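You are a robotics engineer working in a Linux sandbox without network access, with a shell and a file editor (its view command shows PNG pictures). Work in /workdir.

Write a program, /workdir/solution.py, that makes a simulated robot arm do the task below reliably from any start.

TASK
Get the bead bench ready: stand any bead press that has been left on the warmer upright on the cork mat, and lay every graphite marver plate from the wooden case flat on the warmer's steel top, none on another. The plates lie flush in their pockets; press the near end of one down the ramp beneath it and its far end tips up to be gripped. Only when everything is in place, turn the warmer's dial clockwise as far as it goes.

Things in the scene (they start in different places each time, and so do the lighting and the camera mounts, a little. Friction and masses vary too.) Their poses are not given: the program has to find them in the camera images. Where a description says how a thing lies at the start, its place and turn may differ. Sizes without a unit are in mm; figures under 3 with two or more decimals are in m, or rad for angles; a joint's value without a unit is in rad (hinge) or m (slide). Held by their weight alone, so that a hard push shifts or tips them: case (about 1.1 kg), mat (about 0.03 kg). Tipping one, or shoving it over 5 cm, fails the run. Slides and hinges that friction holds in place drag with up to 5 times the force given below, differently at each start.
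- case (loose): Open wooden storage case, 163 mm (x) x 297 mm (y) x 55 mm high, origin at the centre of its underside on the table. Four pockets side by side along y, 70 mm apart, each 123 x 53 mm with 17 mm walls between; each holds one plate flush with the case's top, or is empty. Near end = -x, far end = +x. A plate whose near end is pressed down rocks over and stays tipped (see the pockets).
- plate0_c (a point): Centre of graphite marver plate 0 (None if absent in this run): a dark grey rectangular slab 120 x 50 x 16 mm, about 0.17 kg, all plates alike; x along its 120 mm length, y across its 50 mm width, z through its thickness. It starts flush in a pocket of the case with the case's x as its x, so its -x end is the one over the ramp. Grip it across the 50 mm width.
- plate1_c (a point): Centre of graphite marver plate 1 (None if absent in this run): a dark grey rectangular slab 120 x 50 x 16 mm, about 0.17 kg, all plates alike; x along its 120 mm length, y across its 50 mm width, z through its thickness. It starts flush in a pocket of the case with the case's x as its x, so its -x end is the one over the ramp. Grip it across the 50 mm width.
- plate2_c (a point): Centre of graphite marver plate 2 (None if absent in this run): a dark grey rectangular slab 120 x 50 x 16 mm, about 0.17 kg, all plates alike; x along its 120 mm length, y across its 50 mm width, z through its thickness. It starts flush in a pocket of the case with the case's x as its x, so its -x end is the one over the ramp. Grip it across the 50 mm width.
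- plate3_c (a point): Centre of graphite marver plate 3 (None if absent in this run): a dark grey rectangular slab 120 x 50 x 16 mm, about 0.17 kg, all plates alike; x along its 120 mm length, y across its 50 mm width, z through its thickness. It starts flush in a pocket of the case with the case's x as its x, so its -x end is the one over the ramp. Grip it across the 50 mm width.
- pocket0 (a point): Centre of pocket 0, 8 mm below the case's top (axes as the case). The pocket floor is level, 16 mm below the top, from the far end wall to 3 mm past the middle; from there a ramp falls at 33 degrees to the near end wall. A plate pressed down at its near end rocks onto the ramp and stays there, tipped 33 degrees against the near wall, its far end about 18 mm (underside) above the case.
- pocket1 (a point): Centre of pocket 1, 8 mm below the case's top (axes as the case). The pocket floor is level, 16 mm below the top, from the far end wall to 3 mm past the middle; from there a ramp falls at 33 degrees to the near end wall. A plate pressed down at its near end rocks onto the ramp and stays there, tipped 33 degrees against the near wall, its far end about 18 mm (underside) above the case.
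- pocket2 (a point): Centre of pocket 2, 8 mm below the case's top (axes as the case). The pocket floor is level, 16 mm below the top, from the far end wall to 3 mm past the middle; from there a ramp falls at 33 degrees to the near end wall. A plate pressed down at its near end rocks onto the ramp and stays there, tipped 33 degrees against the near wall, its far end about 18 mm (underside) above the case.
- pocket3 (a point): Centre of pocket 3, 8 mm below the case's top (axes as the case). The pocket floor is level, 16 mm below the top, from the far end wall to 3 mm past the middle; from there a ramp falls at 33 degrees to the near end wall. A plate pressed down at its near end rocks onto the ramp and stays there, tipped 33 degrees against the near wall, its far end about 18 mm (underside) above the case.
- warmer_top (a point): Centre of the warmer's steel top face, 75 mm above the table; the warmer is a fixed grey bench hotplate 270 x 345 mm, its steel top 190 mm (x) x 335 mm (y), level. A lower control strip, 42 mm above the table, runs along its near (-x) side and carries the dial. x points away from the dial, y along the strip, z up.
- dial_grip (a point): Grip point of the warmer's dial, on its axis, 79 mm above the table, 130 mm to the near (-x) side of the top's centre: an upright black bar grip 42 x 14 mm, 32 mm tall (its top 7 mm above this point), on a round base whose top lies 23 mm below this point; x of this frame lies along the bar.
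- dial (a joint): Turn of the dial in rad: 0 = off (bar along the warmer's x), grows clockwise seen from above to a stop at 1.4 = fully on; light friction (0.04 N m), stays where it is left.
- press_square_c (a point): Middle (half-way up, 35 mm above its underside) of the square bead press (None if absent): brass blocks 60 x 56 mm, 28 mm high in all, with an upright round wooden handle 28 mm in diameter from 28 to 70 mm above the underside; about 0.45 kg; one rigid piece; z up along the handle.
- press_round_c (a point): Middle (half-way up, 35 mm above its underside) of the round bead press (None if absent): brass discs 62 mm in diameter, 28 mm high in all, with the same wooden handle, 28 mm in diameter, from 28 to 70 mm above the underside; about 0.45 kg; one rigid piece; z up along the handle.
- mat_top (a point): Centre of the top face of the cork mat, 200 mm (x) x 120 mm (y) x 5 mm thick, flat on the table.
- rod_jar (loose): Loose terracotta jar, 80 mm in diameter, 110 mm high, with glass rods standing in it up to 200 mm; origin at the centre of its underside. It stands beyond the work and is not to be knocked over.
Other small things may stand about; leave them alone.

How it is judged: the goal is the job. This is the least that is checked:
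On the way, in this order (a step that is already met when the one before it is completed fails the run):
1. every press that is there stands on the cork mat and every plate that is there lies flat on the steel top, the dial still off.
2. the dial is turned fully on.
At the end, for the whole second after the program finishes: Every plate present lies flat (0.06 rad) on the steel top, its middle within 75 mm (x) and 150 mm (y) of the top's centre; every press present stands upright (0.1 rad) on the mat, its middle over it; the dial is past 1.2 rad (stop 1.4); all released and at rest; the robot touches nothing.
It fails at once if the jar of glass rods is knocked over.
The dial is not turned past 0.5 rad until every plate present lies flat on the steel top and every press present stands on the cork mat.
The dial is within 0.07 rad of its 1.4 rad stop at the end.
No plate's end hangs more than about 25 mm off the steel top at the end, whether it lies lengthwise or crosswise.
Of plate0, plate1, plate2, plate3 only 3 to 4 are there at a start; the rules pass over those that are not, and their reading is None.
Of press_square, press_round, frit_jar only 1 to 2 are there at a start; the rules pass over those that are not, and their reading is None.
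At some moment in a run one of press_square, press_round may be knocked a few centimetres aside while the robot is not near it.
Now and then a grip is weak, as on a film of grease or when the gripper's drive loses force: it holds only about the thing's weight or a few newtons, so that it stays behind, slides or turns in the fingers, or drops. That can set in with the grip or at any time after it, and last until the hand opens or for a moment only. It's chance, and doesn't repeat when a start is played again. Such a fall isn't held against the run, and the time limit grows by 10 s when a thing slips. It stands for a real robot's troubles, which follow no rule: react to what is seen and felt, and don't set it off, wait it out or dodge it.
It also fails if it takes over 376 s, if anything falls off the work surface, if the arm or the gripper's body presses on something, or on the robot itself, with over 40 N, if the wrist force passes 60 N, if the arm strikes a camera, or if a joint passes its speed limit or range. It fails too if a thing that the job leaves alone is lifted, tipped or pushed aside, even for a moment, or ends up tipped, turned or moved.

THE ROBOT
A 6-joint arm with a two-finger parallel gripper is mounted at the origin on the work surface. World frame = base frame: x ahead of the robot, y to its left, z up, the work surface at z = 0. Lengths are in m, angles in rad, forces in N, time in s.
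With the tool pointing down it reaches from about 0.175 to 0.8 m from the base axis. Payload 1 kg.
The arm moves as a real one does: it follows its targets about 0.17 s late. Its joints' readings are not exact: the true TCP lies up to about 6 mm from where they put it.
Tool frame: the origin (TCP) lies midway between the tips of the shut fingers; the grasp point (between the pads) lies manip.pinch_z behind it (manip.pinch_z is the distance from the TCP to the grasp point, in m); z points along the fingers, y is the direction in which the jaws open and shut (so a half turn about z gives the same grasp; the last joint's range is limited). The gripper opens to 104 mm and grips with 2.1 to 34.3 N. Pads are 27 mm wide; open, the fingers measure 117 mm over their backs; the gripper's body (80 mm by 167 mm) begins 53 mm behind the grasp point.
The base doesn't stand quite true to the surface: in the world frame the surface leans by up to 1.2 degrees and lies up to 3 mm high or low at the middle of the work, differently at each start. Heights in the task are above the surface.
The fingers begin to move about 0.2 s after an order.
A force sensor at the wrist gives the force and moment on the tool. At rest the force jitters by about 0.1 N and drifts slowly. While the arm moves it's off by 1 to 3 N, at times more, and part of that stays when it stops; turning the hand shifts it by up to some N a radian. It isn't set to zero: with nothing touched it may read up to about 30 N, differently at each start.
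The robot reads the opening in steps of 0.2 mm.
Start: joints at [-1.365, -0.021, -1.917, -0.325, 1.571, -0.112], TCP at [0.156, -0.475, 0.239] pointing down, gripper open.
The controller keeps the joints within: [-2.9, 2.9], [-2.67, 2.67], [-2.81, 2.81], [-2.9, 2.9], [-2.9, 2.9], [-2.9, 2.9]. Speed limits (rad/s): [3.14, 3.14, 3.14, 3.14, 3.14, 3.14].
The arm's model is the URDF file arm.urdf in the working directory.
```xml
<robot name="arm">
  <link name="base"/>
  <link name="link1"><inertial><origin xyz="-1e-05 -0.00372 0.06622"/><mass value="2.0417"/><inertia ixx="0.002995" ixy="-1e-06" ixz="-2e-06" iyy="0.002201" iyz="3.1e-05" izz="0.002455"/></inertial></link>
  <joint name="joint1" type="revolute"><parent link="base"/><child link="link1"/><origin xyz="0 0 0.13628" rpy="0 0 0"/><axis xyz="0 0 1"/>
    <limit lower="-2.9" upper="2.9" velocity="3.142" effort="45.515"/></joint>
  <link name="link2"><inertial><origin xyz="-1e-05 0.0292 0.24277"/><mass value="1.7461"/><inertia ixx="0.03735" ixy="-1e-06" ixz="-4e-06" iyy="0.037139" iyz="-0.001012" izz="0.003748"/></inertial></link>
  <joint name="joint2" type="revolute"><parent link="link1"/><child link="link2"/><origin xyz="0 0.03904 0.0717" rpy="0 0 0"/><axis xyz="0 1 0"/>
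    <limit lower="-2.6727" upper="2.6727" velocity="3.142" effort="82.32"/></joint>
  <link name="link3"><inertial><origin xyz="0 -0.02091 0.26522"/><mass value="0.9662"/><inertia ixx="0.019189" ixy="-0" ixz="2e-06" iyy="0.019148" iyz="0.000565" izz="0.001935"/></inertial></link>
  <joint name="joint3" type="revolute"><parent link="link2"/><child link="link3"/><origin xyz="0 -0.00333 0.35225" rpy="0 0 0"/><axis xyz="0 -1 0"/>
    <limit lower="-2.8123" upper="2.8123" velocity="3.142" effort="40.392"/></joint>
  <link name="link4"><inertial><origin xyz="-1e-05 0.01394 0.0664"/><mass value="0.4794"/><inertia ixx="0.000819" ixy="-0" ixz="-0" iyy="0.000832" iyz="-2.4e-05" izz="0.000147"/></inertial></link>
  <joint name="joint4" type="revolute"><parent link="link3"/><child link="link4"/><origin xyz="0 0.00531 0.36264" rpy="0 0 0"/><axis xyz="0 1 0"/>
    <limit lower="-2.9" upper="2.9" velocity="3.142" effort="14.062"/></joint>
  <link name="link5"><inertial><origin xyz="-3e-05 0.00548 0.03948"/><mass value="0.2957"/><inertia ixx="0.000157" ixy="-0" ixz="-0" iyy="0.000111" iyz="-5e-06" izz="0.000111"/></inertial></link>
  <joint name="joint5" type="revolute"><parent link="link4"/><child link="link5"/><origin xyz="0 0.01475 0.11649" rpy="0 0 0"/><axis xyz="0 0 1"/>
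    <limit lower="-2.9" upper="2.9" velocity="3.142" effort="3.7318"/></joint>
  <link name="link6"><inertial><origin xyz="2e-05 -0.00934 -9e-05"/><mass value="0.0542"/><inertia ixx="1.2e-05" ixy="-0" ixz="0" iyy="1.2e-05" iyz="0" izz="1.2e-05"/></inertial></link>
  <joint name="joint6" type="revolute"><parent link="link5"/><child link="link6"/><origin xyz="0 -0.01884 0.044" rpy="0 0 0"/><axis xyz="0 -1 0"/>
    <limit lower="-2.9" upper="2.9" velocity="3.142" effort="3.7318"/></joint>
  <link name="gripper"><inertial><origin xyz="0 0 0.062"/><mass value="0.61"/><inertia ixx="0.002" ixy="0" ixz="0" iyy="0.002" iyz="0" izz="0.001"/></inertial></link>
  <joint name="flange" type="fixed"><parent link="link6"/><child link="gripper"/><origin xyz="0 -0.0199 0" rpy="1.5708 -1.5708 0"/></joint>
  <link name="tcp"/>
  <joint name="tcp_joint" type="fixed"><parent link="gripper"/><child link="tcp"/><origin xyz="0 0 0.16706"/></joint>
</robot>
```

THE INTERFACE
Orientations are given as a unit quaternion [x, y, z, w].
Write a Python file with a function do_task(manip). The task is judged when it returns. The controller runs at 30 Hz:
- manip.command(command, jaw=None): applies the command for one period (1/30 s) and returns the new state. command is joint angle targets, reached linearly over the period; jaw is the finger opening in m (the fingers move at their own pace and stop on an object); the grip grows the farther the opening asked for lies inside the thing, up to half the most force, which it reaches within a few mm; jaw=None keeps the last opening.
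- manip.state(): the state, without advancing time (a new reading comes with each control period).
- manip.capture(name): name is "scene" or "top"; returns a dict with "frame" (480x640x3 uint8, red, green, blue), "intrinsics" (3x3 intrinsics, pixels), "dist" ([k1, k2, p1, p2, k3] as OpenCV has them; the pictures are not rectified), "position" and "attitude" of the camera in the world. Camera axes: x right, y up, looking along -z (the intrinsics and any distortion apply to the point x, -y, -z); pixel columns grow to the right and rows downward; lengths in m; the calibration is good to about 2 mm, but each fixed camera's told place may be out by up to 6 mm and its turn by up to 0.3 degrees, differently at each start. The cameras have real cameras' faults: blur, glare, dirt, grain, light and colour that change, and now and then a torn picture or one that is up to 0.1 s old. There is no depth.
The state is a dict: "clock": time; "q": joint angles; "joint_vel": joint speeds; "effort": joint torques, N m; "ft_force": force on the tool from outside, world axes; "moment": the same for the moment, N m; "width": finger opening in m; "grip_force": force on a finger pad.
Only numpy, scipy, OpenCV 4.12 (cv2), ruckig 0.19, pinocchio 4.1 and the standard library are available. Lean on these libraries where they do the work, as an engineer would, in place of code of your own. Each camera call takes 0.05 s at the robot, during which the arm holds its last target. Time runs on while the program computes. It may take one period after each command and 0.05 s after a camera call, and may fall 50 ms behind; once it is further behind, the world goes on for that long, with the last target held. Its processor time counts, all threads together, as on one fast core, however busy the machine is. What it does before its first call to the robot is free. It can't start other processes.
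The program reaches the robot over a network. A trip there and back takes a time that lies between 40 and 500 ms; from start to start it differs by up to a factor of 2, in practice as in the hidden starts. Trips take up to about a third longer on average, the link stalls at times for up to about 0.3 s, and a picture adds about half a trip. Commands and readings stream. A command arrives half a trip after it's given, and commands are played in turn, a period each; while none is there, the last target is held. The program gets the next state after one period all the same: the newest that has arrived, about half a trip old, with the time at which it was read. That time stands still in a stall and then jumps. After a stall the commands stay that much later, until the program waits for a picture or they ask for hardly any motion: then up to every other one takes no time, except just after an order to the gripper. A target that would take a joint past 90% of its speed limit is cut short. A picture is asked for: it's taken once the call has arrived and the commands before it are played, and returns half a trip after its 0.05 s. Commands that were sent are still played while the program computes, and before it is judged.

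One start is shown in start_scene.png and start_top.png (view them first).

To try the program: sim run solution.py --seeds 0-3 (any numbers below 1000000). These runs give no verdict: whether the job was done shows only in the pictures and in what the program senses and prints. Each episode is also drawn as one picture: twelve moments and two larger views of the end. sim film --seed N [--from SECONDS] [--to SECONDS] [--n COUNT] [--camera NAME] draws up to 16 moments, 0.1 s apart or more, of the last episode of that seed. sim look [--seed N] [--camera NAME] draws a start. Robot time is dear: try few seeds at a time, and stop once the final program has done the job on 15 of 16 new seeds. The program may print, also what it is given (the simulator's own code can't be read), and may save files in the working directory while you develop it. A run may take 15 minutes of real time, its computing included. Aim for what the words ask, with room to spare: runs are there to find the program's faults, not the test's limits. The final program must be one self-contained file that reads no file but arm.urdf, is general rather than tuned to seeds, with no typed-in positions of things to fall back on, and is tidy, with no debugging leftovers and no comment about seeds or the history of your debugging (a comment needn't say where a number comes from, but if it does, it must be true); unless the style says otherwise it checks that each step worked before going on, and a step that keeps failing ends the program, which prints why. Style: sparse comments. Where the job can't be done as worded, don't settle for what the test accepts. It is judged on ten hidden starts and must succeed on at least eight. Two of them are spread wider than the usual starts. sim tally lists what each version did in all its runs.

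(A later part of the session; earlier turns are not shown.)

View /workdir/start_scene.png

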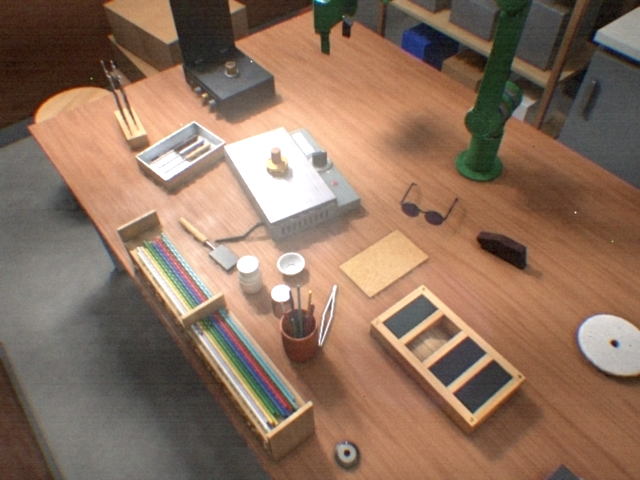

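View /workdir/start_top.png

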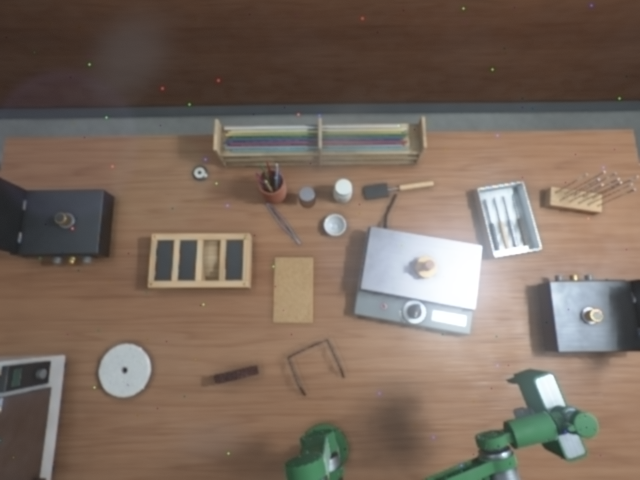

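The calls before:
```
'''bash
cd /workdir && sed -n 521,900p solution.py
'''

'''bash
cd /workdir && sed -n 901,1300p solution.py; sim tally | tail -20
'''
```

```text
        return centre, axes

    def toppling(centre, axes, yaw):
        """How far the plate hangs clear of any support on one side of its middle."""
        arms = skin @ axes.swapaxes(1, 2)
        points = centre[:, None] + arms
        gaps = (points[..., 2] - terrain(points, True)).clip(0, 0.01)
        sides = [np.cos(yaw + a)[:, None] * arms[..., 0] + np.sin(yaw + a)[:, None] * arms[..., 1] > -0.002
                 for a in np.arange(4) * np.pi / 2]
        return np.max([np.where(side, gaps, 1).min(axis=1) for side in sides], axis=0)

    def mismatch(view, distance, centre, axes):
        camera = np.einsum("nj,nji->ni", view.position - centre, axes)
        facing = np.einsum("ni,efi->nef", camera, normals) > 0
        points = centre[:, None, None] + edges @ axes.swapaxes(1, 2)[:, None]
        weights = ((facing[..., 0] != facing[..., 1]) * lengths)[..., None] * terrain.shows(points, view)
        uv = view.project(points)
        out = (uv[:, :, -1] - uv[:, :, 0])[..., ::-1] * [1, -1]
        out *= np.sum(out * (uv[:, :, 2] - view.project(centre)[:, None]), axis=-1, keepdims=True)
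        out = (1.3 * out / (np.linalg.norm(out, axis=-1, keepdims=True) + 1e-9))[:, :, None]
        step = np.tanh((pixels(distance, uv + out) - pixels(distance, uv - out)) / 0.35)
        rim = (np.sum(step * weights, axis=(1, 2)) + 0.05) / (weights.sum(axis=(1, 2)) + 0.1)
        points = centre[:, None] + face * np.sign(camera)[:, None] @ axes.swapaxes(1, 2)
        shown = terrain.shows(points, view)
        colour = (np.sum(view.sample(distance, points).clip(0, 0.8) * shown, axis=1) + 0.6) / (shown.sum(axis=1) + 2)
        return 1.2 * colour - rim

    def cost(poses):
        centre, axes = rest(poses)
        origin, local = np.einsum("nj,nji->ni", views[0].position - centre, axes)[:, None], rays @ axes
        near, far = ((sign * np.copysign(half + 0.002, local) - origin) / local for sign in (-1, 1))
        covered = np.mean(near.max(axis=2) < far.min(axis=2), axis=1)
        above, aslant = (mismatch(*pair, centre, axes) for pair in zip(views, distances))
        unlikely = 4 * centre[:, 2] + 35 * toppling(centre, axes, poses[2]) + 0.15 * np.abs(np.sin(2 * poses[4]))
        return above + 0.6 * aslant - covered + unlikely

    middle = np.array([*blob.mean(axis=0)[:2], 0, 0, 0])
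    bounds = middle[:, None] + np.outer([0.05, 0.05, 2, 1.6, 1.6], [-1, 1])
    rng, best = np.random.default_rng(0), None
    for lean in (0.02, 0.4, 1.0):
        start = rng.uniform(*bounds.T, (1500, 5)) * [1, 1, 1, lean, lean]
        start = np.vstack([start, guesses]).clip(*bounds.T)
        result = differential_evolution(cost, bounds, init=start[np.argsort(cost(start.T))[:60]], maxiter=70,
                                        tol=0.002, rng=rng, vectorized=True, updating="deferred", polish=False)
        best = result if best is None or result.fun < best.fun - 0.03 else best
    (centre,), (axes,) = rest(best.x[:, None])
    # Of the box's equivalent frames, take the one whose z is up and whose x leads away from the robot.
    ahead, up = np.copysign(1, [axes[:2, 0] @ centre[:2], axes[2, 2]])
    return centre, axes * [ahead, ahead * up, up]


def hand(yaw, tilt=0.0):
    """Tool axes pointing down, jaws across the yaw; tilt swings the fingers towards the yaw."""
    c, s = np.cos(tilt), np.sin(tilt)
    return turn_z(yaw) @ np.array([[c, 0, s], [0, -1, 0], [s, 0, -c]])


class Arm:
    def __init__(self, manip):
        self.manip = manip
        self.model = pin.buildModelFromUrdf("arm.urdf")
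        self.data, self.tcp = self.model.createData(), self.model.getFrameId("tcp")
        self.state = manip.state()
        self.q = np.array(self.state["q"])
        self.p, self.axes = self.forward(self.q)
        self.jaw = None
        self.unloaded = self.wrench

    def forward(self, q):
        pin.framesForwardKinematics(self.model, self.data, np.asarray(q))
        pose = self.data.oMf[self.tcp]
        return pose.translation.copy(), pose.rotation.copy()

    def inverse(self, p, axes, q):
        for _ in range(40):
            at, turn = self.forward(q)
            error = np.concatenate([p - at, pin.log3(axes @ turn.T)])
            if np.linalg.norm(error) < 1e-5:
                if np.all(np.abs(q) < self.model.upperPositionLimit - 0.02):
                    return q
                break
            jacobian = pin.computeFrameJacobian(self.model, self.data, q, self.tcp, pin.LOCAL_WORLD_ALIGNED)
            change = np.linalg.lstsq(jacobian, error, rcond=1e-3)[0]
            q = q + change / max(1, np.abs(change).max() / 0.3)
        raise Setback(f"{p.round(3)} is out of reach")

    def reaches(self, p, axes):
        try:
            q = self.inverse(p, axes, np.array([np.arctan2(p[1], p[0]), 0.3, -1.9, -0.6, np.pi / 2, 0]))
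        except Setback:
            return False
        return -2.72 < q[2] < -0.3

    @property
    def at(self):
        return self.forward(self.state["q"])[0]

    @property
    def width(self):
        return self.state["width"]

    @property
    def wrench(self):
        return np.concatenate([self.state["ft_force"], self.state["moment"]])

    def step(self, p=None, axes=None):
        p, axes = self.p if p is None else p, self.axes if axes is None else axes
        self.q = self.inverse(p, axes, self.q)
        self.p, self.axes = np.array(p), axes
        self.state = self.manip.command(self.q, self.jaw)

    def hold(self, seconds):
        """Stay put for a while; returns the mean wrench."""
        readings, until = [], self.state["clock"] + seconds
        while len(readings) < seconds / DT or self.state["clock"] < until:
            self.step()
            readings.append(self.wrench)
        return np.mean(readings, axis=0)

    def settle(self):
        for _ in range(45):
            if np.abs(self.state["q"] - self.q).max() < 0.004:
                break
            self.step()
        return self.hold(0.2)

    def move(self, p, axes=None, speed=0.35, bow=0.0):
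        """Go in a straight line, or one whose middle is displaced by bow."""
        start, first = self.p, self.axes
        swing = pin.log3((first if axes is None else axes) @ first.T)

        def pose(s):
            return start + s * (p - start) + 4 * s * (1 - s) * bow, pin.exp3(s * swing) @ first
        joints = [self.q]
        for s in np.linspace(0, 1, 11)[1:]:
            joints.append(self.inverse(*pose(s), joints[-1]))
        travel, distance = 10 * np.abs(np.diff(joints, axis=0)).max(), np.linalg.norm(p - start)
        seconds = max(1.5 * distance / speed, np.sqrt(5 * distance), travel / 1.1, np.sqrt(travel), 0.15)
        for t in np.linspace(0, 1, int(seconds / DT) + 2)[1:]:
            self.step(*pose(t * t * (3 - 2 * t)))

    def feel(self, target, speed=0.012, limit=2.5, zero=None):
        """Creep to the target; returns where a contact stopped the hand, or None."""
        zero = self.settle() if zero is None else zero
        start, distance = self.p, np.linalg.norm(target - self.p)
        direction = (target - start) / max(distance, 1e-9)
        gone = waited = before = 0
        while waited < 45 and (gone < distance or (target - self.at) @ direction > 0.0015):
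            # Commands must not run on while the readings are stalled.
            if gone < distance and (self.p - self.at) @ direction < 0.003 + 0.55 * speed:
                gone, waited = min(gone + speed * DT, distance), 0
            waited += 1
            self.step(start + gone * direction)
            force = (zero - self.wrench)[:3] @ direction
            if (force + before) / 2 > limit:
                contact = self.at
                self.step(self.p - direction * ((self.p - contact) @ direction))
                return contact
            before = force
        return None

    def set_jaw(self, opening):
        self.jaw = opening
        widths = []
        while len(widths) < 60:
            self.step()
            widths.append((self.state["clock"], self.width))
            recent = [w for t, w in widths if t > widths[-1][0] - 0.2]
            arrived = abs(self.width - opening) < 0.0015
            if arrived or (len(widths) > 20 and len(recent) > 3 and np.ptp(recent) < 0.0005):
                break

    def yield_to(self, directions, gain):
        """One step of giving way to the force felt along the given unit directions."""
        force = np.asarray(directions) @ (self.wrench - self.unloaded)[:3]
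        return self.p + (force - np.clip(force, -1, 1)) @ directions * gain * DT

    def grip(self, thickness):
        """Close gently, centring the hand on a thing that does not give; True if it is held firmly."""
        self.unloaded, across = self.settle(), self.axes[:, 1]
        for _ in range(5):
            self.jaw = self.width
            while self.jaw > thickness - 0.008:
                self.jaw -= 0.03 * DT
                self.step()
                push, gap = (self.wrench - self.unloaded)[:3] @ across, self.width - thickness
                if abs(push) > 2 and gap > 0.003:
                    self.jaw = self.width + 0.002
                    self.move(self.p + np.sign(push) * gap / 2 * across)
                    self.settle()
                    break
            else:
                for steps in range(90):
                    self.step(self.yield_to([across], 0.0005))
                    if steps > 22 and abs((self.wrench - self.unloaded)[:3] @ across) < 1.3:
                        break
                if self.state["grip_force"] > 10 or self.width < thickness - 0.004:
                    return self.holds(thickness)
                self.set_jaw(thickness + 0.014)
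        return False

    def holds(self, thickness):
        return -0.004 < self.width - thickness < 0.006

    def lay_down(self, goal, reach, zero):
        """Swing a drooping plate flat about its low end, which is at reach from the goal."""
        length = np.linalg.norm(reach)
        steep = np.arcsin(min(1, (self.at[2] - goal[2] + 0.004) / length))
        lift = self.at[2] - goal[2] - length * np.sin(steep)

        def arc(angle):
            return goal + reach * (1 - np.cos(angle)) + (length * np.sin(angle) + lift) * UP
        self.move(self.p + 0.012 * UP)
        self.move(arc(steep) + 0.012 * UP, speed=0.1)
        self.move(arc(steep), speed=0.03)
        angle = steep
        for _ in range(360):
            force = (self.wrench - zero)[2]
            lift += 0.0008 * DT * max(force - 6, 0)
            angle -= 0.3 * DT * (force < 12)
            if angle < 0.1 or force > 25:
                break
            self.step(arc(angle))


class Offsets:
    """Where the arm finds things minus where the camera sees them, learnt along the way."""

    def __init__(self):
        self.samples = []

    def add(self, where, direction, value):
        if abs(value) < 0.022:
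            self.samples.append((np.array(where[:2]), np.array(direction), value))

    def __call__(self, where):
        normal, right = np.eye(3) * 0.2, np.zeros(3)
        for place, direction, value in self.samples:
            weight = 1 / (np.sum((place - where[:2]) ** 2) + 0.04 ** 2)
            normal += weight * np.outer(direction, direction)
            right += weight * value * direction
        return np.linalg.solve(normal, right)

    def margin(self, where):
        """How far above a surface to slow down."""
        felt = any(d[2] and np.linalg.norm(p - where[:2]) < 0.12 for p, d, _ in self.samples)
        return 0.008 if felt else 0.02


class Bench:
    def __init__(self, manip):
        self.manip, self.arm, self.offset = manip, Arm(manip), Offsets()
        self.home = self.arm.p, self.arm.axes
        self.first = self.top, self.scene = [self.view(name) for name in ("top", "scene")]
        self.case = find_case(self.top)
        self.warmer = find_warmer(self.top, self.scene, self.case)
        self.mat = find_mat(self.top, self.scene, self.case, self.warmer)
        align(self.scene, self.case, self.warmer)
        self.full = full_pockets(self.top, self.scene, self.case)
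        self.presses = presses_on_warmer(self.top, self.scene, self.warmer)
        self.first_case, self.first_full, self.press_count = self.case, list(self.full), len(self.presses)
        self.warmer_clear = False
        self.laid, self.laying, self.strays, self.stood = [], None, [], []
        self.press_misses, self.handle_misses, self.grasp_failed = 0, 0, False
        self.dial, self.dial_on = 0.0, False

    def view(self, name):
        return View([self.manip.capture(name) for _ in range(3)])

    def views(self):
        top, scene = self.view("top"), self.view("scene")
        scene.position, scene.axes = self.first[1].position, self.first[1].axes
        return top, scene

    def aim(self, point):
        return point + self.offset(point)

    def terrain(self, without=None):
        presses = [p for p in self.presses if p is not without]
        return Terrain(self.case, self.full, self.warmer, self.mat, presses, self.laid, self.strays)

    def rise(self):
        if self.arm.p[2] < TRAVEL_Z - 0.01:
            self.arm.move(np.append(self.arm.p[:2], TRAVEL_Z))

    def travel(self, point, axes):
        """Cross the bench up high, keeping away from the tall things behind it."""
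        self.rise()
        middle, span = (self.arm.p[0] + point[0]) / 2, abs(self.arm.p[1] - point[1])
        bow = np.clip(self.warmer[0] - 0.02 - middle, -span / 4, 0)
        self.arm.move(np.append(point[:2], TRAVEL_Z), axes, bow=np.array([bow, 0, 0]))

    def let_go(self):
        arm = self.arm
        if arm.jaw and arm.jaw < arm.width - 0.002:
            arm.set_jaw(min(arm.width + 0.012, 0.1))
        arm.move(arm.p + 0.03 * UP, speed=0.12)

    def look(self):
        y = np.clip(self.arm.p[1], -0.2, 0.2)
        self.travel([0.23 - 0.3 * abs(y), y], hand(0))
        self.arm.settle()
        self.top, self.scene = self.views()
        self.strays = []
        if self.full:
            self.case = fit_case(self.top, self.case)
        self.mat = follow_mat(self.top, self.mat)
        self.track_presses()
        self.track_plates()

    def track_presses(self):
        def likely(points):
            beside = ~within(self.case, CASE, self.top.slide(points, CASE_H), 0.015)
            beside &= ~within(self.warmer, TOP, self.top.slide(points, TOP_H), 0.012)
            off = np.max(np.abs(to_local(self.mat, points)[..., :2]) - np.array(MAT) / 2, axis=-1)
            return beside * np.interp(off, [0.02, 0.08, 0.4], [1, 0.65, 0.45])

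        def recall(places, count):
            """Glare can hide a press: one that the hand has not disturbed is taken to be where it was."""
            unseen = [p for p in places if all(np.linalg.norm(p[:2] - f[:2]) > 0.06 for f in found)]
            return unseen[:max(count - len(found), 0)]
        waiting = [p for p in self.presses if p[2] == TOP_H]
        found = [] if self.warmer_clear else presses_on_warmer(self.top, self.scene, self.warmer)
        found += recall(waiting, len(waiting))
        self.press_count = min(max(self.press_count, len(found) + len(self.stood)), 2)
        count = self.press_count - len(found)
        least = 0.35 if count > len(self.stood) else 0.45
        for point in presses_elsewhere([self.top, self.scene], self.first, count, least, likely):
            found.append(np.append(point[:2], MAT_H * within(self.mat, MAT, point)))
        self.presses = found + recall(self.stood, self.press_count)

    def track_plates(self):
        """Keep only those plates on record that are still seen where they were laid."""
        if self.laying:
            pose, tcp, grip = self.laying
            seen, sharpness = fit_flat_plate(self.top, pose)
            error = tcp - to_world(seen, grip)
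            if sharpness > 0.4 and np.linalg.norm(error[:2]) < 0.018:
                for direction in np.eye(3)[:2]:
                    self.offset.add(tcp, direction, error @ direction)
                pose = seen
            self.laid.append(pose)
            self.laying = None
        self.laid = [pose for pose in self.laid if self.plate_is_at(pose)]

    def plate_is_at(self, pose):
        z = TOP_H + PLATE_H
        zones = to_world(pose, [patch((0.03, 0.03), z, (x, 0)) for x in (-0.035, 0, 0.035)])
        around = to_world(pose, patch((0.17, 0.09), TOP_H))
        around = around[within(self.warmer, TOP, around, -0.004)]
        verdicts = []
        for view in (self.top, self.scene):
            level = np.median(view.sample(view.light, zones), axis=1).max()
            if level < np.log(WASHED_OUT + 12):
                verdicts.append(np.percentile(view.sample(view.light, around), 85) - level > 0.09)
        seen, sharpness = fit_flat_plate(self.top, pose)
        moved = np.any(np.abs(seen - pose) > [0.018, 0.012, 0.12]) and sharpness > 0.35
        return not moved and (any(verdicts) or not verdicts)

    def press_fell(self):
        return sum(p[2] < TOP_H for p in self.presses) > len(self.stood)

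    def well_stood(self, press):
        """Well on the mat, and put there by the hand rather than by a fall."""
        return within(self.mat, MAT, press, -0.024) and (
            not self.press_fell() or any(np.linalg.norm(press[:2] - spot[:2]) < 0.03 for spot in self.stood))

    def mat_spot(self, terrain, last):
        """A free place on the mat; the first of two presses leaves room for the other."""
        base = stencil((0.094, 0.094))
        base = base[np.linalg.norm(base, axis=-1) < 0.046]
        wish = [-0.015 if last else 0.04, 0, MAT_H]
        spots = patch((0.128, 0.048), MAT_H)
        for spot in spots[np.argsort(np.linalg.norm((spots - wish) * [1, 3, 0], axis=1))]:
            if terrain(to_world(self.mat, spot + base), True).max() < 2 * MAT_H:
                return to_world(self.mat, spot)
        raise Setback("there is no room on the mat")

    def move_press(self, press):
        arm, terrain = self.arm, self.terrain(without=press)
```

```text
        spot = self.mat_spot(terrain, last=sum(not self.well_stood(p) for p in self.presses) == 1)
        lying = self.press_fell() and press[2] < TOP_H and lying_press(self.top, self.first[0], press)
        self.stood = [p for p in self.presses if p is not press and self.well_stood(p)]
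        self.presses = [p for p in self.presses if p is not press]
        if lying:
            return self.right_press(lying[self.handle_misses % 2], press[2], spot, terrain)
        options = [hand(self.mat[2] + turn) for turn in TURNS[::-1 if self.press_misses % 2 else 1]]
        axes = max(options, key=lambda a: min(0.008, *terrain.clearance(press + HANDLE_Z * UP, a, 0.07)))
        grasp = self.aim(press + HANDLE_Z * UP)
        arm.jaw = 0.07
        self.travel(grasp, axes)
        arm.move(grasp + 0.046 * UP)
        contact = arm.feel(grasp, 0.03, 4)
        if contact is not None:
            if contact[2] > grasp[2] + 0.008:
                raise Setback("the fingers struck the press")
            arm.move(contact + 0.004 * UP)
        if not arm.grip(HANDLE) or arm.width > HANDLE + 0.002:
            self.press_misses += 1
            raise Setback("the press was missed")
        grasp = arm.p
        arm.move(grasp + 0.01 * UP)
        weight = (arm.unloaded - arm.settle())[2]
        if weight < 1.8:
            arm.feel(grasp, limit=5)
            raise Setback("the press did not come up with the hand")
        way = np.linspace(press, spot, 40)[:, None] + patch((0.08, 0.08), 0, step=0.01)
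        z = grasp[2] - press[2] + max(terrain(way).max(), press[2]) + 0.03
        goal = self.aim(spot) + (grasp - self.aim(press))[2] * UP
        arm.move(np.append(arm.p[:2], z))
        arm.move(np.append(goal[:2], z), hand(self.mat[2]), speed=0.25)
        arm.settle()
        if not arm.holds(HANDLE):
            raise Setback("the press was dropped")
        arm.move(goal + 0.04 * UP, speed=0.2)
        zero = arm.settle()
        contact = arm.feel(goal + 0.014 * UP, 0.03, 4, zero)
        if contact is None:
            contact = arm.feel(goal - 0.02 * UP, 0.015, 4, zero)
        if contact is None or not arm.holds(HANDLE):
            raise Setback("the press slipped on the way down")
        arm.set_jaw(0.052)
        arm.move(arm.p + 0.045 * UP, speed=0.12)
        self.stood.append(spot)

    def right_press(self, pose, floor, spot, terrain):
        """Lift a fallen press by the handle, tilt it past its balance and let it drop onto its base."""
        arm, radial = self.arm, np.arctan2(pose[1], pose[0])
        yaw = radial + np.clip(wrap(pose[2] - radial), -2.7, 2.7)
        grasp = to_world(pose, [0.038, 0, floor + 0.019])
        tilt = -0.3 if min(terrain.clearance(grasp, hand(yaw, -0.3), 0.07)) > 0.008 else 0.0
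        grasp, arm.jaw = self.aim(grasp), 0.07
        self.travel(grasp, hand(radial))
        arm.move(arm.p, hand(yaw, tilt))
        arm.move(grasp + 0.055 * UP)
        contact = arm.feel(grasp, 0.03, 4)
        if contact is not None and contact[2] > grasp[2] + 0.008 or not arm.grip(HANDLE):
            self.handle_misses += 1
            raise Setback("the fallen press's handle was missed")
        goal = self.aim(spot + 0.045 * turn_z(self.mat[2])[:, 0] + 0.05 * UP)
        arm.move(np.append(arm.p[:2], 0.15), speed=0.15)
        arm.move(arm.p, hand(radial))
        arm.move(np.append(goal[:2], 0.15), hand(self.mat[2], 0.7), speed=0.2)
        arm.move(goal + 0.035 * UP, speed=0.15)
        contact = arm.feel(goal - 0.02 * UP, 0.015, 2)
        if contact is None or not arm.holds(HANDLE):
            raise Setback("the fallen press slipped")
        arm.set_jaw(0.075)
        arm.hold(0.5)

    def take_plate(self, pocket, feel_level=True):
        """Tip the plate and lift it out; returns the TCP and the hand's tilt in the plate's frame."""
        arm, yaw = self.arm, self.case[2]
        forward, left, _ = turn_z(yaw).T
        normal = np.cos(RAMP) * UP - np.sin(RAMP) * forward
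        seen = to_world(self.case, [0, POCKET_Y[pocket], CASE_H])
        tilt = next((t for t in (RAMP, 0.45, 0.3) if arm.reaches(seen - 0.03 * forward, hand(yaw, t))), 0.15)
        axes, corner = hand(yaw, tilt), PAD * np.sin(tilt)
        arm.jaw = 0.0
        if feel_level:
            probe = self.aim(seen + 0.04 * forward + corner * UP)
            self.travel(probe, axes)
            arm.move(probe + self.offset.margin(probe) * UP)
            contact = arm.feel(probe - 0.02 * UP)
            if contact is None:
                raise Setback("nothing was felt in the pocket")
            level = contact[2] - corner
            self.offset.add(contact, UP, level - CASE_H)
            arm.move(contact + 0.006 * UP)
        else:
            level = self.aim(seen)[2]
            self.travel(seen - 0.021 * forward, axes)
        push = np.append(self.aim(seen - 0.021 * forward)[:2], level + corner)
        arm.move(push + 0.005 * UP)
        if pocket in self.full:
            self.full.remove(pocket)
        contact = arm.feel(push - 0.034 * UP - 0.006 * forward, 0.015, 6)
        if contact is None:
            raise Setback("nothing was felt in the pocket")
        if contact[2] > push[2] - 0.004:
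            raise Setback("the plate did not tip")
        # A tipped plate's upper face meets the level of the case's top 7.7 mm before the pocket's centre.
        face = contact @ normal - PAD * abs(axes[:, 0] @ normal)
        crossing = (level * normal[2] - face) / np.sin(RAMP)
        self.offset.add(contact, forward, crossing + 0.0077 - seen @ forward)
        rise, depth = corner + 0.003, 0.0135
        along = (depth + rise * normal[2]) / np.sin(RAMP)
        grasp = (crossing + along) * forward + (push @ left) * left + (level + rise) * UP
        arm.move(contact + 0.03 * UP)
        arm.jaw = 0.078
        arm.move(grasp - 0.026 * axes[:, 2])
        contact = arm.feel(grasp, 0.025, 4)
        if contact is not None:
            if contact[2] > grasp[2] + 0.005:
                raise Setback("the fingers struck the plate")
            arm.move(contact + 0.002 * UP)
        if not arm.grip(PLATE[1]):
            raise Setback("the plate was missed")
        self.offset.add(seen, left, (arm.at - seen) @ left)
        arm.move(arm.p + 0.02 * UP + 0.004 * forward, speed=0.06)
        arm.move(arm.p + 0.04 * UP + 0.004 * forward, speed=0.1)
        return np.array([along * np.cos(RAMP) + rise * np.sin(RAMP) + 0.003, 0, PLATE_H - depth]), tilt - RAMP

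    def free_slot(self):
        """Slots fill from the end away from the case, so that no plate is carried over another."""
        terrain, side = self.terrain(), np.sign(to_local(self.warmer, [*self.case[:2], 0])[1])
        for y in side * np.array([*SLOT_Y, *np.arange(-0.135, 0.136, 0.005)]):
            if terrain(to_world(self.warmer, patch((0.13, 0.08), 0, (0, y)))).max() < TOP_H + 0.002:
                return np.append(to_world(self.warmer, [0, y, 0])[:2], self.warmer[2])
        raise Setback("there is no room on the warmer")

    def lay_plate(self, grip, tilt):
        arm, slot = self.arm, self.free_slot()
        goal = self.aim(to_world(slot, grip + TOP_H * UP))
        self.rise()
        if arm.holds(PLATE[1]):
            self.travel(goal, hand(slot[2], np.clip(tilt, -0.5, 0.5)))
        zero = arm.settle()
        if not arm.holds(PLATE[1]):
            raise Setback("the plate was dropped")
        margin = self.offset.margin(goal)
        contact = arm.feel(goal + margin * UP, 0.045, 3, zero)
        drooping = contact is not None and contact[2] > goal[2] + margin + 0.008 and abs(grip[0]) > 0.01
        if drooping:
            arm.lay_down(goal, -np.sign(grip[0]) * (0.06 + abs(grip[0])) * turn_z(slot[2])[:, 0], zero)
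        contact = arm.feel(np.append(arm.p[:2], goal[2] - 0.02), 0.013, 6, zero)
        if contact is None or not arm.holds(PLATE[1]):
            raise Setback("the plate slipped on the way down")
        self.let_go()
        if not drooping and abs(contact[2] - goal[2]) < margin + 0.004:
            self.offset.add(contact, UP, contact[2] - TOP_H - grip[2])
            self.laying = slot, contact, grip

    def find_strays(self):
        """Locate the plates that are neither in their pockets nor laid, with the arm out of the way."""
        self.travel(*self.home)
        self.arm.settle()
        views = self.views()
        top = views[0]
        samples = np.vstack([to_world(self.first_case, patch((0.09, 0.03), CASE_H, (0, POCKET_Y[k])))
                             for k in self.first_full])
        distances = [unlike_graphite(view, first, samples, self.warmer) for view, first in zip(views, self.first)]
        at_first = unlike_graphite(self.first[0], self.first[0], samples, self.warmer)
        clutter = np.float32(at_first < distances[0] + 0.15)
        clutter *= 1 - top.silhouette(block(self.first_case, CASE, CASE_H, CASE_H))
        known = clutter * (1 - top.silhouette(block(self.warmer, np.subtract(TOP, 0.012), TOP_H, TOP_H)))
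        for pose in self.laid:
            known += top.silhouette(block(pose, np.add(PLATE, 0.008), TOP_H, TOP_H + PLATE_H))
        for k in self.full:
            known += top.silhouette(to_world(self.case, patch((0.126, 0.056), CASE_H, (0, POCKET_Y[k]))))
        pocketed = [[*to_world(self.case, [x, y, 0])[:2], self.case[2], pitch, 0]
                    for y in POCKET_Y for x, pitch in ((0, 0), (-0.005, -RAMP))]
        for _ in range(self.missing()):
            blob = plate_blob(top, distances[0], known)
            if blob is not None:
                self.strays.append(fit_stray_plate(views, distances, blob, self.terrain(), pocketed))
                known += top.silhouette(plate_corners(*self.strays[-1]))
        if not self.strays:
            raise Setback("a plate is nowhere to be seen")

    def recover_plate(self):
        self.find_strays()
        self.strays.sort(key=lambda stray: stray[0][2])
        (centre, axes), terrain = self.strays.pop(), self.terrain()
        yaw = wrap(np.arctan2(-axes[0, 1], axes[1, 1]), np.pi)
        pose, level = np.append(centre[:2], yaw), abs(axes[2, 1]) < 0.3
        x, y, z = to_local(self.case, centre)
        pocket = int(np.argmin(np.abs(np.subtract(POCKET_Y, y))))
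        if (level and abs(x) < 0.015 and abs(y - POCKET_Y[pocket]) < 0.008 and z < CASE_H + 0.004
                and abs(wrap(yaw - self.case[2])) < 0.15 and -0.2 < axes[2, 0] < 0.7):
            return self.lay_plate(*self.take_plate(pocket, feel_level=False))
        if axes[2, 2] > 0.99 and abs(centre[2] - TOP_H - PLATE_H / 2) < 0.004 and self.may_stay(pose):
            return self.laid.append(pose)
        plan = None if self.grasp_failed or abs(axes[2, 1]) > 0.6 else self.plan_grasp(centre, axes, terrain)
        self.grasp_failed = plan is not None
        if plan is None:
            return self.drag_plate(centre, axes, terrain)
        arm, (tcp, tool, opening, grip, tilt) = self.arm, plan
        tcp, arm.jaw = self.aim(tcp), opening
        start = tcp - 0.035 * tool[:, 2]
        self.travel(start, tool)
        arm.move(start, speed=0.2)
        contact = arm.feel(tcp + 0.004 * tool[:, 2], 0.018, 3)
        if contact is not None:
            if (tcp - contact) @ tool[:, 2] > 0.009:
                raise Setback("the fingers struck something above the fallen plate")
            arm.move(contact - 0.001 * tool[:, 2])
        if not arm.grip(PLATE[1]):
            raise Setback("the fallen plate was missed")
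        self.grasp_failed = False
        arm.move(arm.p + 0.05 * UP, speed=0.06)
        self.lay_plate(grip, tilt)

    def may_stay(self, pose):
        """Whether a flat plate on the warmer is well on it and leaves the other slots free."""
        x, y, _ = to_local(self.warmer, [*pose[:2], 0])
        in_slot = np.abs(np.subtract(SLOT_Y, y)).min() < 0.008 and abs(wrap(pose[2] - self.warmer[2])) < 0.08
        last = len(self.laid) + 1 == len(self.first_full)
        rim = to_world(pose, patch(np.add(PLATE, 0.012), 0))
        apart = not any(within(other, PLATE, rim).any() for other in self.laid)
        return (in_slot or last) and apart and within(self.warmer, TOP, rim).all()

    def plan_grasp(self, centre, axes, terrain):
        yaw = np.arctan2(-axes[0, 1], axes[1, 1])
        if np.cos(yaw - np.arctan2(centre[1], centre[0])) < 0:
            yaw, axes = wrap(yaw + np.pi), axes * [-1, -1, 1]
        pitch, roll = np.arctan2(axes[2, 0], axes[:, 0] @ turn_z(yaw)[:, 0]), np.arcsin(axes[2, 1])
        if abs(pitch) > np.pi / 2:
            pitch, axes = wrap(pitch, np.pi), axes * [-1, 1, -1]
        plans = []
        for along, share, lean, sink, opening in product(
                (0, 0.015, -0.015, 0.03, -0.03, 0.044, -0.044), (1, 0.5, 0), (0, 0.15, -0.15),
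                (0.005, 0.001), (0.078, 0.066)):
            tilt = share * np.clip(pitch, -0.6, 0.6)
            tool = Rotation.from_rotvec((roll + lean) * turn_z(yaw)[:, 0]).as_matrix() @ hand(yaw, tilt)
            tcp = centre + along * axes[:, 0] + sink * tool[:, 2]
            fingers, body = terrain.clearance(tcp, tool, opening)
            if fingers > -0.001 and body > 0:
                merit = (min(fingers, 0.002) + 0.5 * min(body, 0.012) + 0.6 * sink + 0.2 * opening
                         - 0.06 * abs(along) - 0.02 * abs(lean) - 0.01 * abs(tilt - pitch))
                grip = (tcp - centre) @ axes * [1, 0, 1] + PLATE_H / 2 * UP
                plans.append((merit, (tcp, tool, opening, grip, tilt - pitch)))
        plans.sort(key=lambda plan: -plan[0])
        best = next((plan for _, plan in plans[:60] if self.arm.reaches(*plan[:2])), None)
        return best

    def drag_plate(self, centre, axes, terrain):
        """Draw a plate that cannot be gripped towards open ground with the shut fingers."""
        arm, near = self.arm, patch((0.16, 0.16), 0, step=0.01)
        weights = np.exp(-np.sum(near ** 2, axis=1) / 0.06 ** 2)
        ground = np.median(terrain(plate_corners(centre, 0.5 * axes)))
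        ways = [0.045 * turn_z(a)[:, 0] for a in np.arange(0, 2 * np.pi, np.pi / 8)]
        way = min(ways, key=lambda w: np.abs(terrain(centre + w + near) - ground) @ weights)
        crest = centre + UP * np.min(np.array([*PLATE, PLATE_H]) / 2 / (np.abs(axes[2]) + 1e-6))
        tool = max((hand(a) for a in TURNS),
                   key=lambda a: min(0.01, *terrain.clearance(crest, a, 0)))
        crest, arm.jaw = self.aim(crest), 0.0
        self.travel(crest, tool)
        arm.move(crest + 0.04 * UP, speed=0.2)
        zero = arm.settle()
        if arm.feel(crest - 0.03 * UP, 0.015, 4, zero) is None:
            raise Setback("the fallen plate was not felt")
        floor = arm.p[2] - 0.01
        for _ in range(75):
            force = (arm.wrench - zero)[:3]
            if np.linalg.norm(force) > 20:
                break
            p = arm.p + way / 75 + 0.0006 * DT * (force[2] - 5) * UP
            arm.step(np.append(p[:2], max(p[2], floor)))
        arm.move(arm.p + 0.03 * UP, speed=0.1)

    def turn_dial(self):
        arm, yaw = self.arm, self.warmer[2]
        grasp = self.aim(to_world(self.warmer, [DIAL_X, 0, DIAL_Z - self.manip.pinch_z]))
        arm.jaw = 0.04
        self.travel(grasp, hand(yaw - self.dial))
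        arm.move(grasp + 0.03 * UP)
        if arm.feel(grasp, 0.02, 4) is not None:
            raise Setback("the fingers struck the dial")
        if not arm.grip(DIAL_BAR):
            raise Setback("the dial was missed")
        for angle in np.arange(self.dial, DIAL_STOP + 0.18, 0.35 * DT):
            arm.step(arm.yield_to(np.eye(3), 0.0003), hand(yaw - angle))
            if arm.width > DIAL_BAR + 0.003:
                break
        arm.hold(0.5)
        loaded = arm.hold(0.2)
        # The bar lags behind the hand by as much as it has prised the fingers apart.
        heading = arm.forward(arm.state["q"])[1][:, 0]
        lag = max(arm.width - DIAL_BAR, 0) / (2 * PAD)
        self.dial = np.clip(wrap(yaw - np.arctan2(heading[1], heading[0])) - lag, 0, DIAL_STOP)
        arm.set_jaw(0.032)
        torque = (loaded - arm.settle())[5]
        if torque < 0.33 or self.dial < DIAL_STOP - 0.08:
            raise Setback("the dial did not reach its stop")
        arm.move(arm.p + 0.03 * UP, speed=0.12)
        self.dial_on = True

    def next_step(self):
        """The next thing to do, by name, or None when the bench is ready."""
        astray = [p for p in self.presses if not self.well_stood(p)]
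        if astray:
            press = min(astray, key=lambda p: np.linalg.norm(p[:2] - self.mat[:2]))
            return "moving a press", lambda: self.move_press(press)
        if len(self.presses) < self.press_count:
            return "finding a press", self.miss_press
        self.warmer_clear = True
        if self.missing():
            return "recovering a plate", self.recover_plate
        if self.full:
            side = to_local(self.case, [*self.warmer[:2], 0])[1]
            pocket = max(self.full, key=lambda k: side * POCKET_Y[k])
            return "moving a plate", lambda: self.lay_plate(*self.take_plate(pocket))
        return None if self.dial_on else ("turning the dial", self.turn_dial)

    def missing(self):
        return len(self.first_full) - len(self.full) - len(self.laid)

    def miss_press(self):
        raise Setback("a press is nowhere to be seen")

    def progress(self):
        return sum(map(self.well_stood, self.presses)) + len(self.laid) + self.dial_on


def do_task(manip):
    try:
        bench = Bench(manip)
        best = tries = 0
        while step := bench.next_step():
            name, action = step
            reason = "it had no lasting effect"
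            try:
                action()
            except Setback as setback:
                reason = str(setback)
                print(f"{name}: {reason}")
                bench.let_go()
            bench.look()
            best, tries = (bench.progress(), 0) if bench.progress() > best else (best, tries + 1)
            if tries >= 7:
                raise Failure(f"{name} keeps failing: {reason}")
        print("The bench is ready.")
    except (Failure, Setback) as failure:
        print(f"Stopped: {failure}")
versions 1-3: 25 runs
version 4, dev.py: 1 runs, on seeds 2; peak wrist force 14 N, highest fall 0 mm, largest shift of a thing to be left alone 0 mm
version 5, dev.py: 2 runs, on seeds 2-3; peak wrist force 19 N, highest fall 0 mm, largest shift of a thing to be left alone 6 mm
version 6, dev.py: 1 runs, on seeds 0; peak wrist force 24 N, highest fall 79 mm, largest shift of a thing to be left alone 3 mm
version 7, dev.py: 1 runs, on seeds 1; peak wrist force 12 N, highest fall 18 mm, largest shift of a thing to be left alone 2 mm
version 8, dev.py: 1 runs, on seeds 1; peak wrist force 17 N, highest fall 17 mm, largest shift of a thing to be left alone 10 mm
version 9, dev.py: 1 runs, on seeds 1; peak wrist force 20 N, highest fall 101 mm, largest shift of a thing to be left alone 6 mm
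version 10, dev.py: 2 runs, on seeds 4-5; peak wrist force 17 N, highest fall 169 mm, largest shift of a thing to be left alone 7 mm
version 11, dev.py: 3 runs, on seeds 6-8; peak wrist force 17 N, highest fall 84 mm, largest shift of a thing to be left alone 0 mm
version 12, dev.py: 3 runs, on seeds 6-8; peak wrist force 15 N, highest fall 64 mm, largest shift of a thing to be left alone 0 mm
version 13, dev.py: 2 runs, on seeds 11-12; peak wrist force 17 N, highest fall 52 mm, largest shift of a thing to be left alone 4 mm
version 14, dev.py: 3 runs, on seeds 100-102; peak wrist force 16 N, highest fall 0 mm, largest shift of a thing to be left alone 8 mm
version 15, dev.py: 4 runs, on seeds 104-107; peak wrist force 19 N, highest fall 0 mm, largest shift of a thing to be left alone 11 mm
The program as it stands hasn't run.
```

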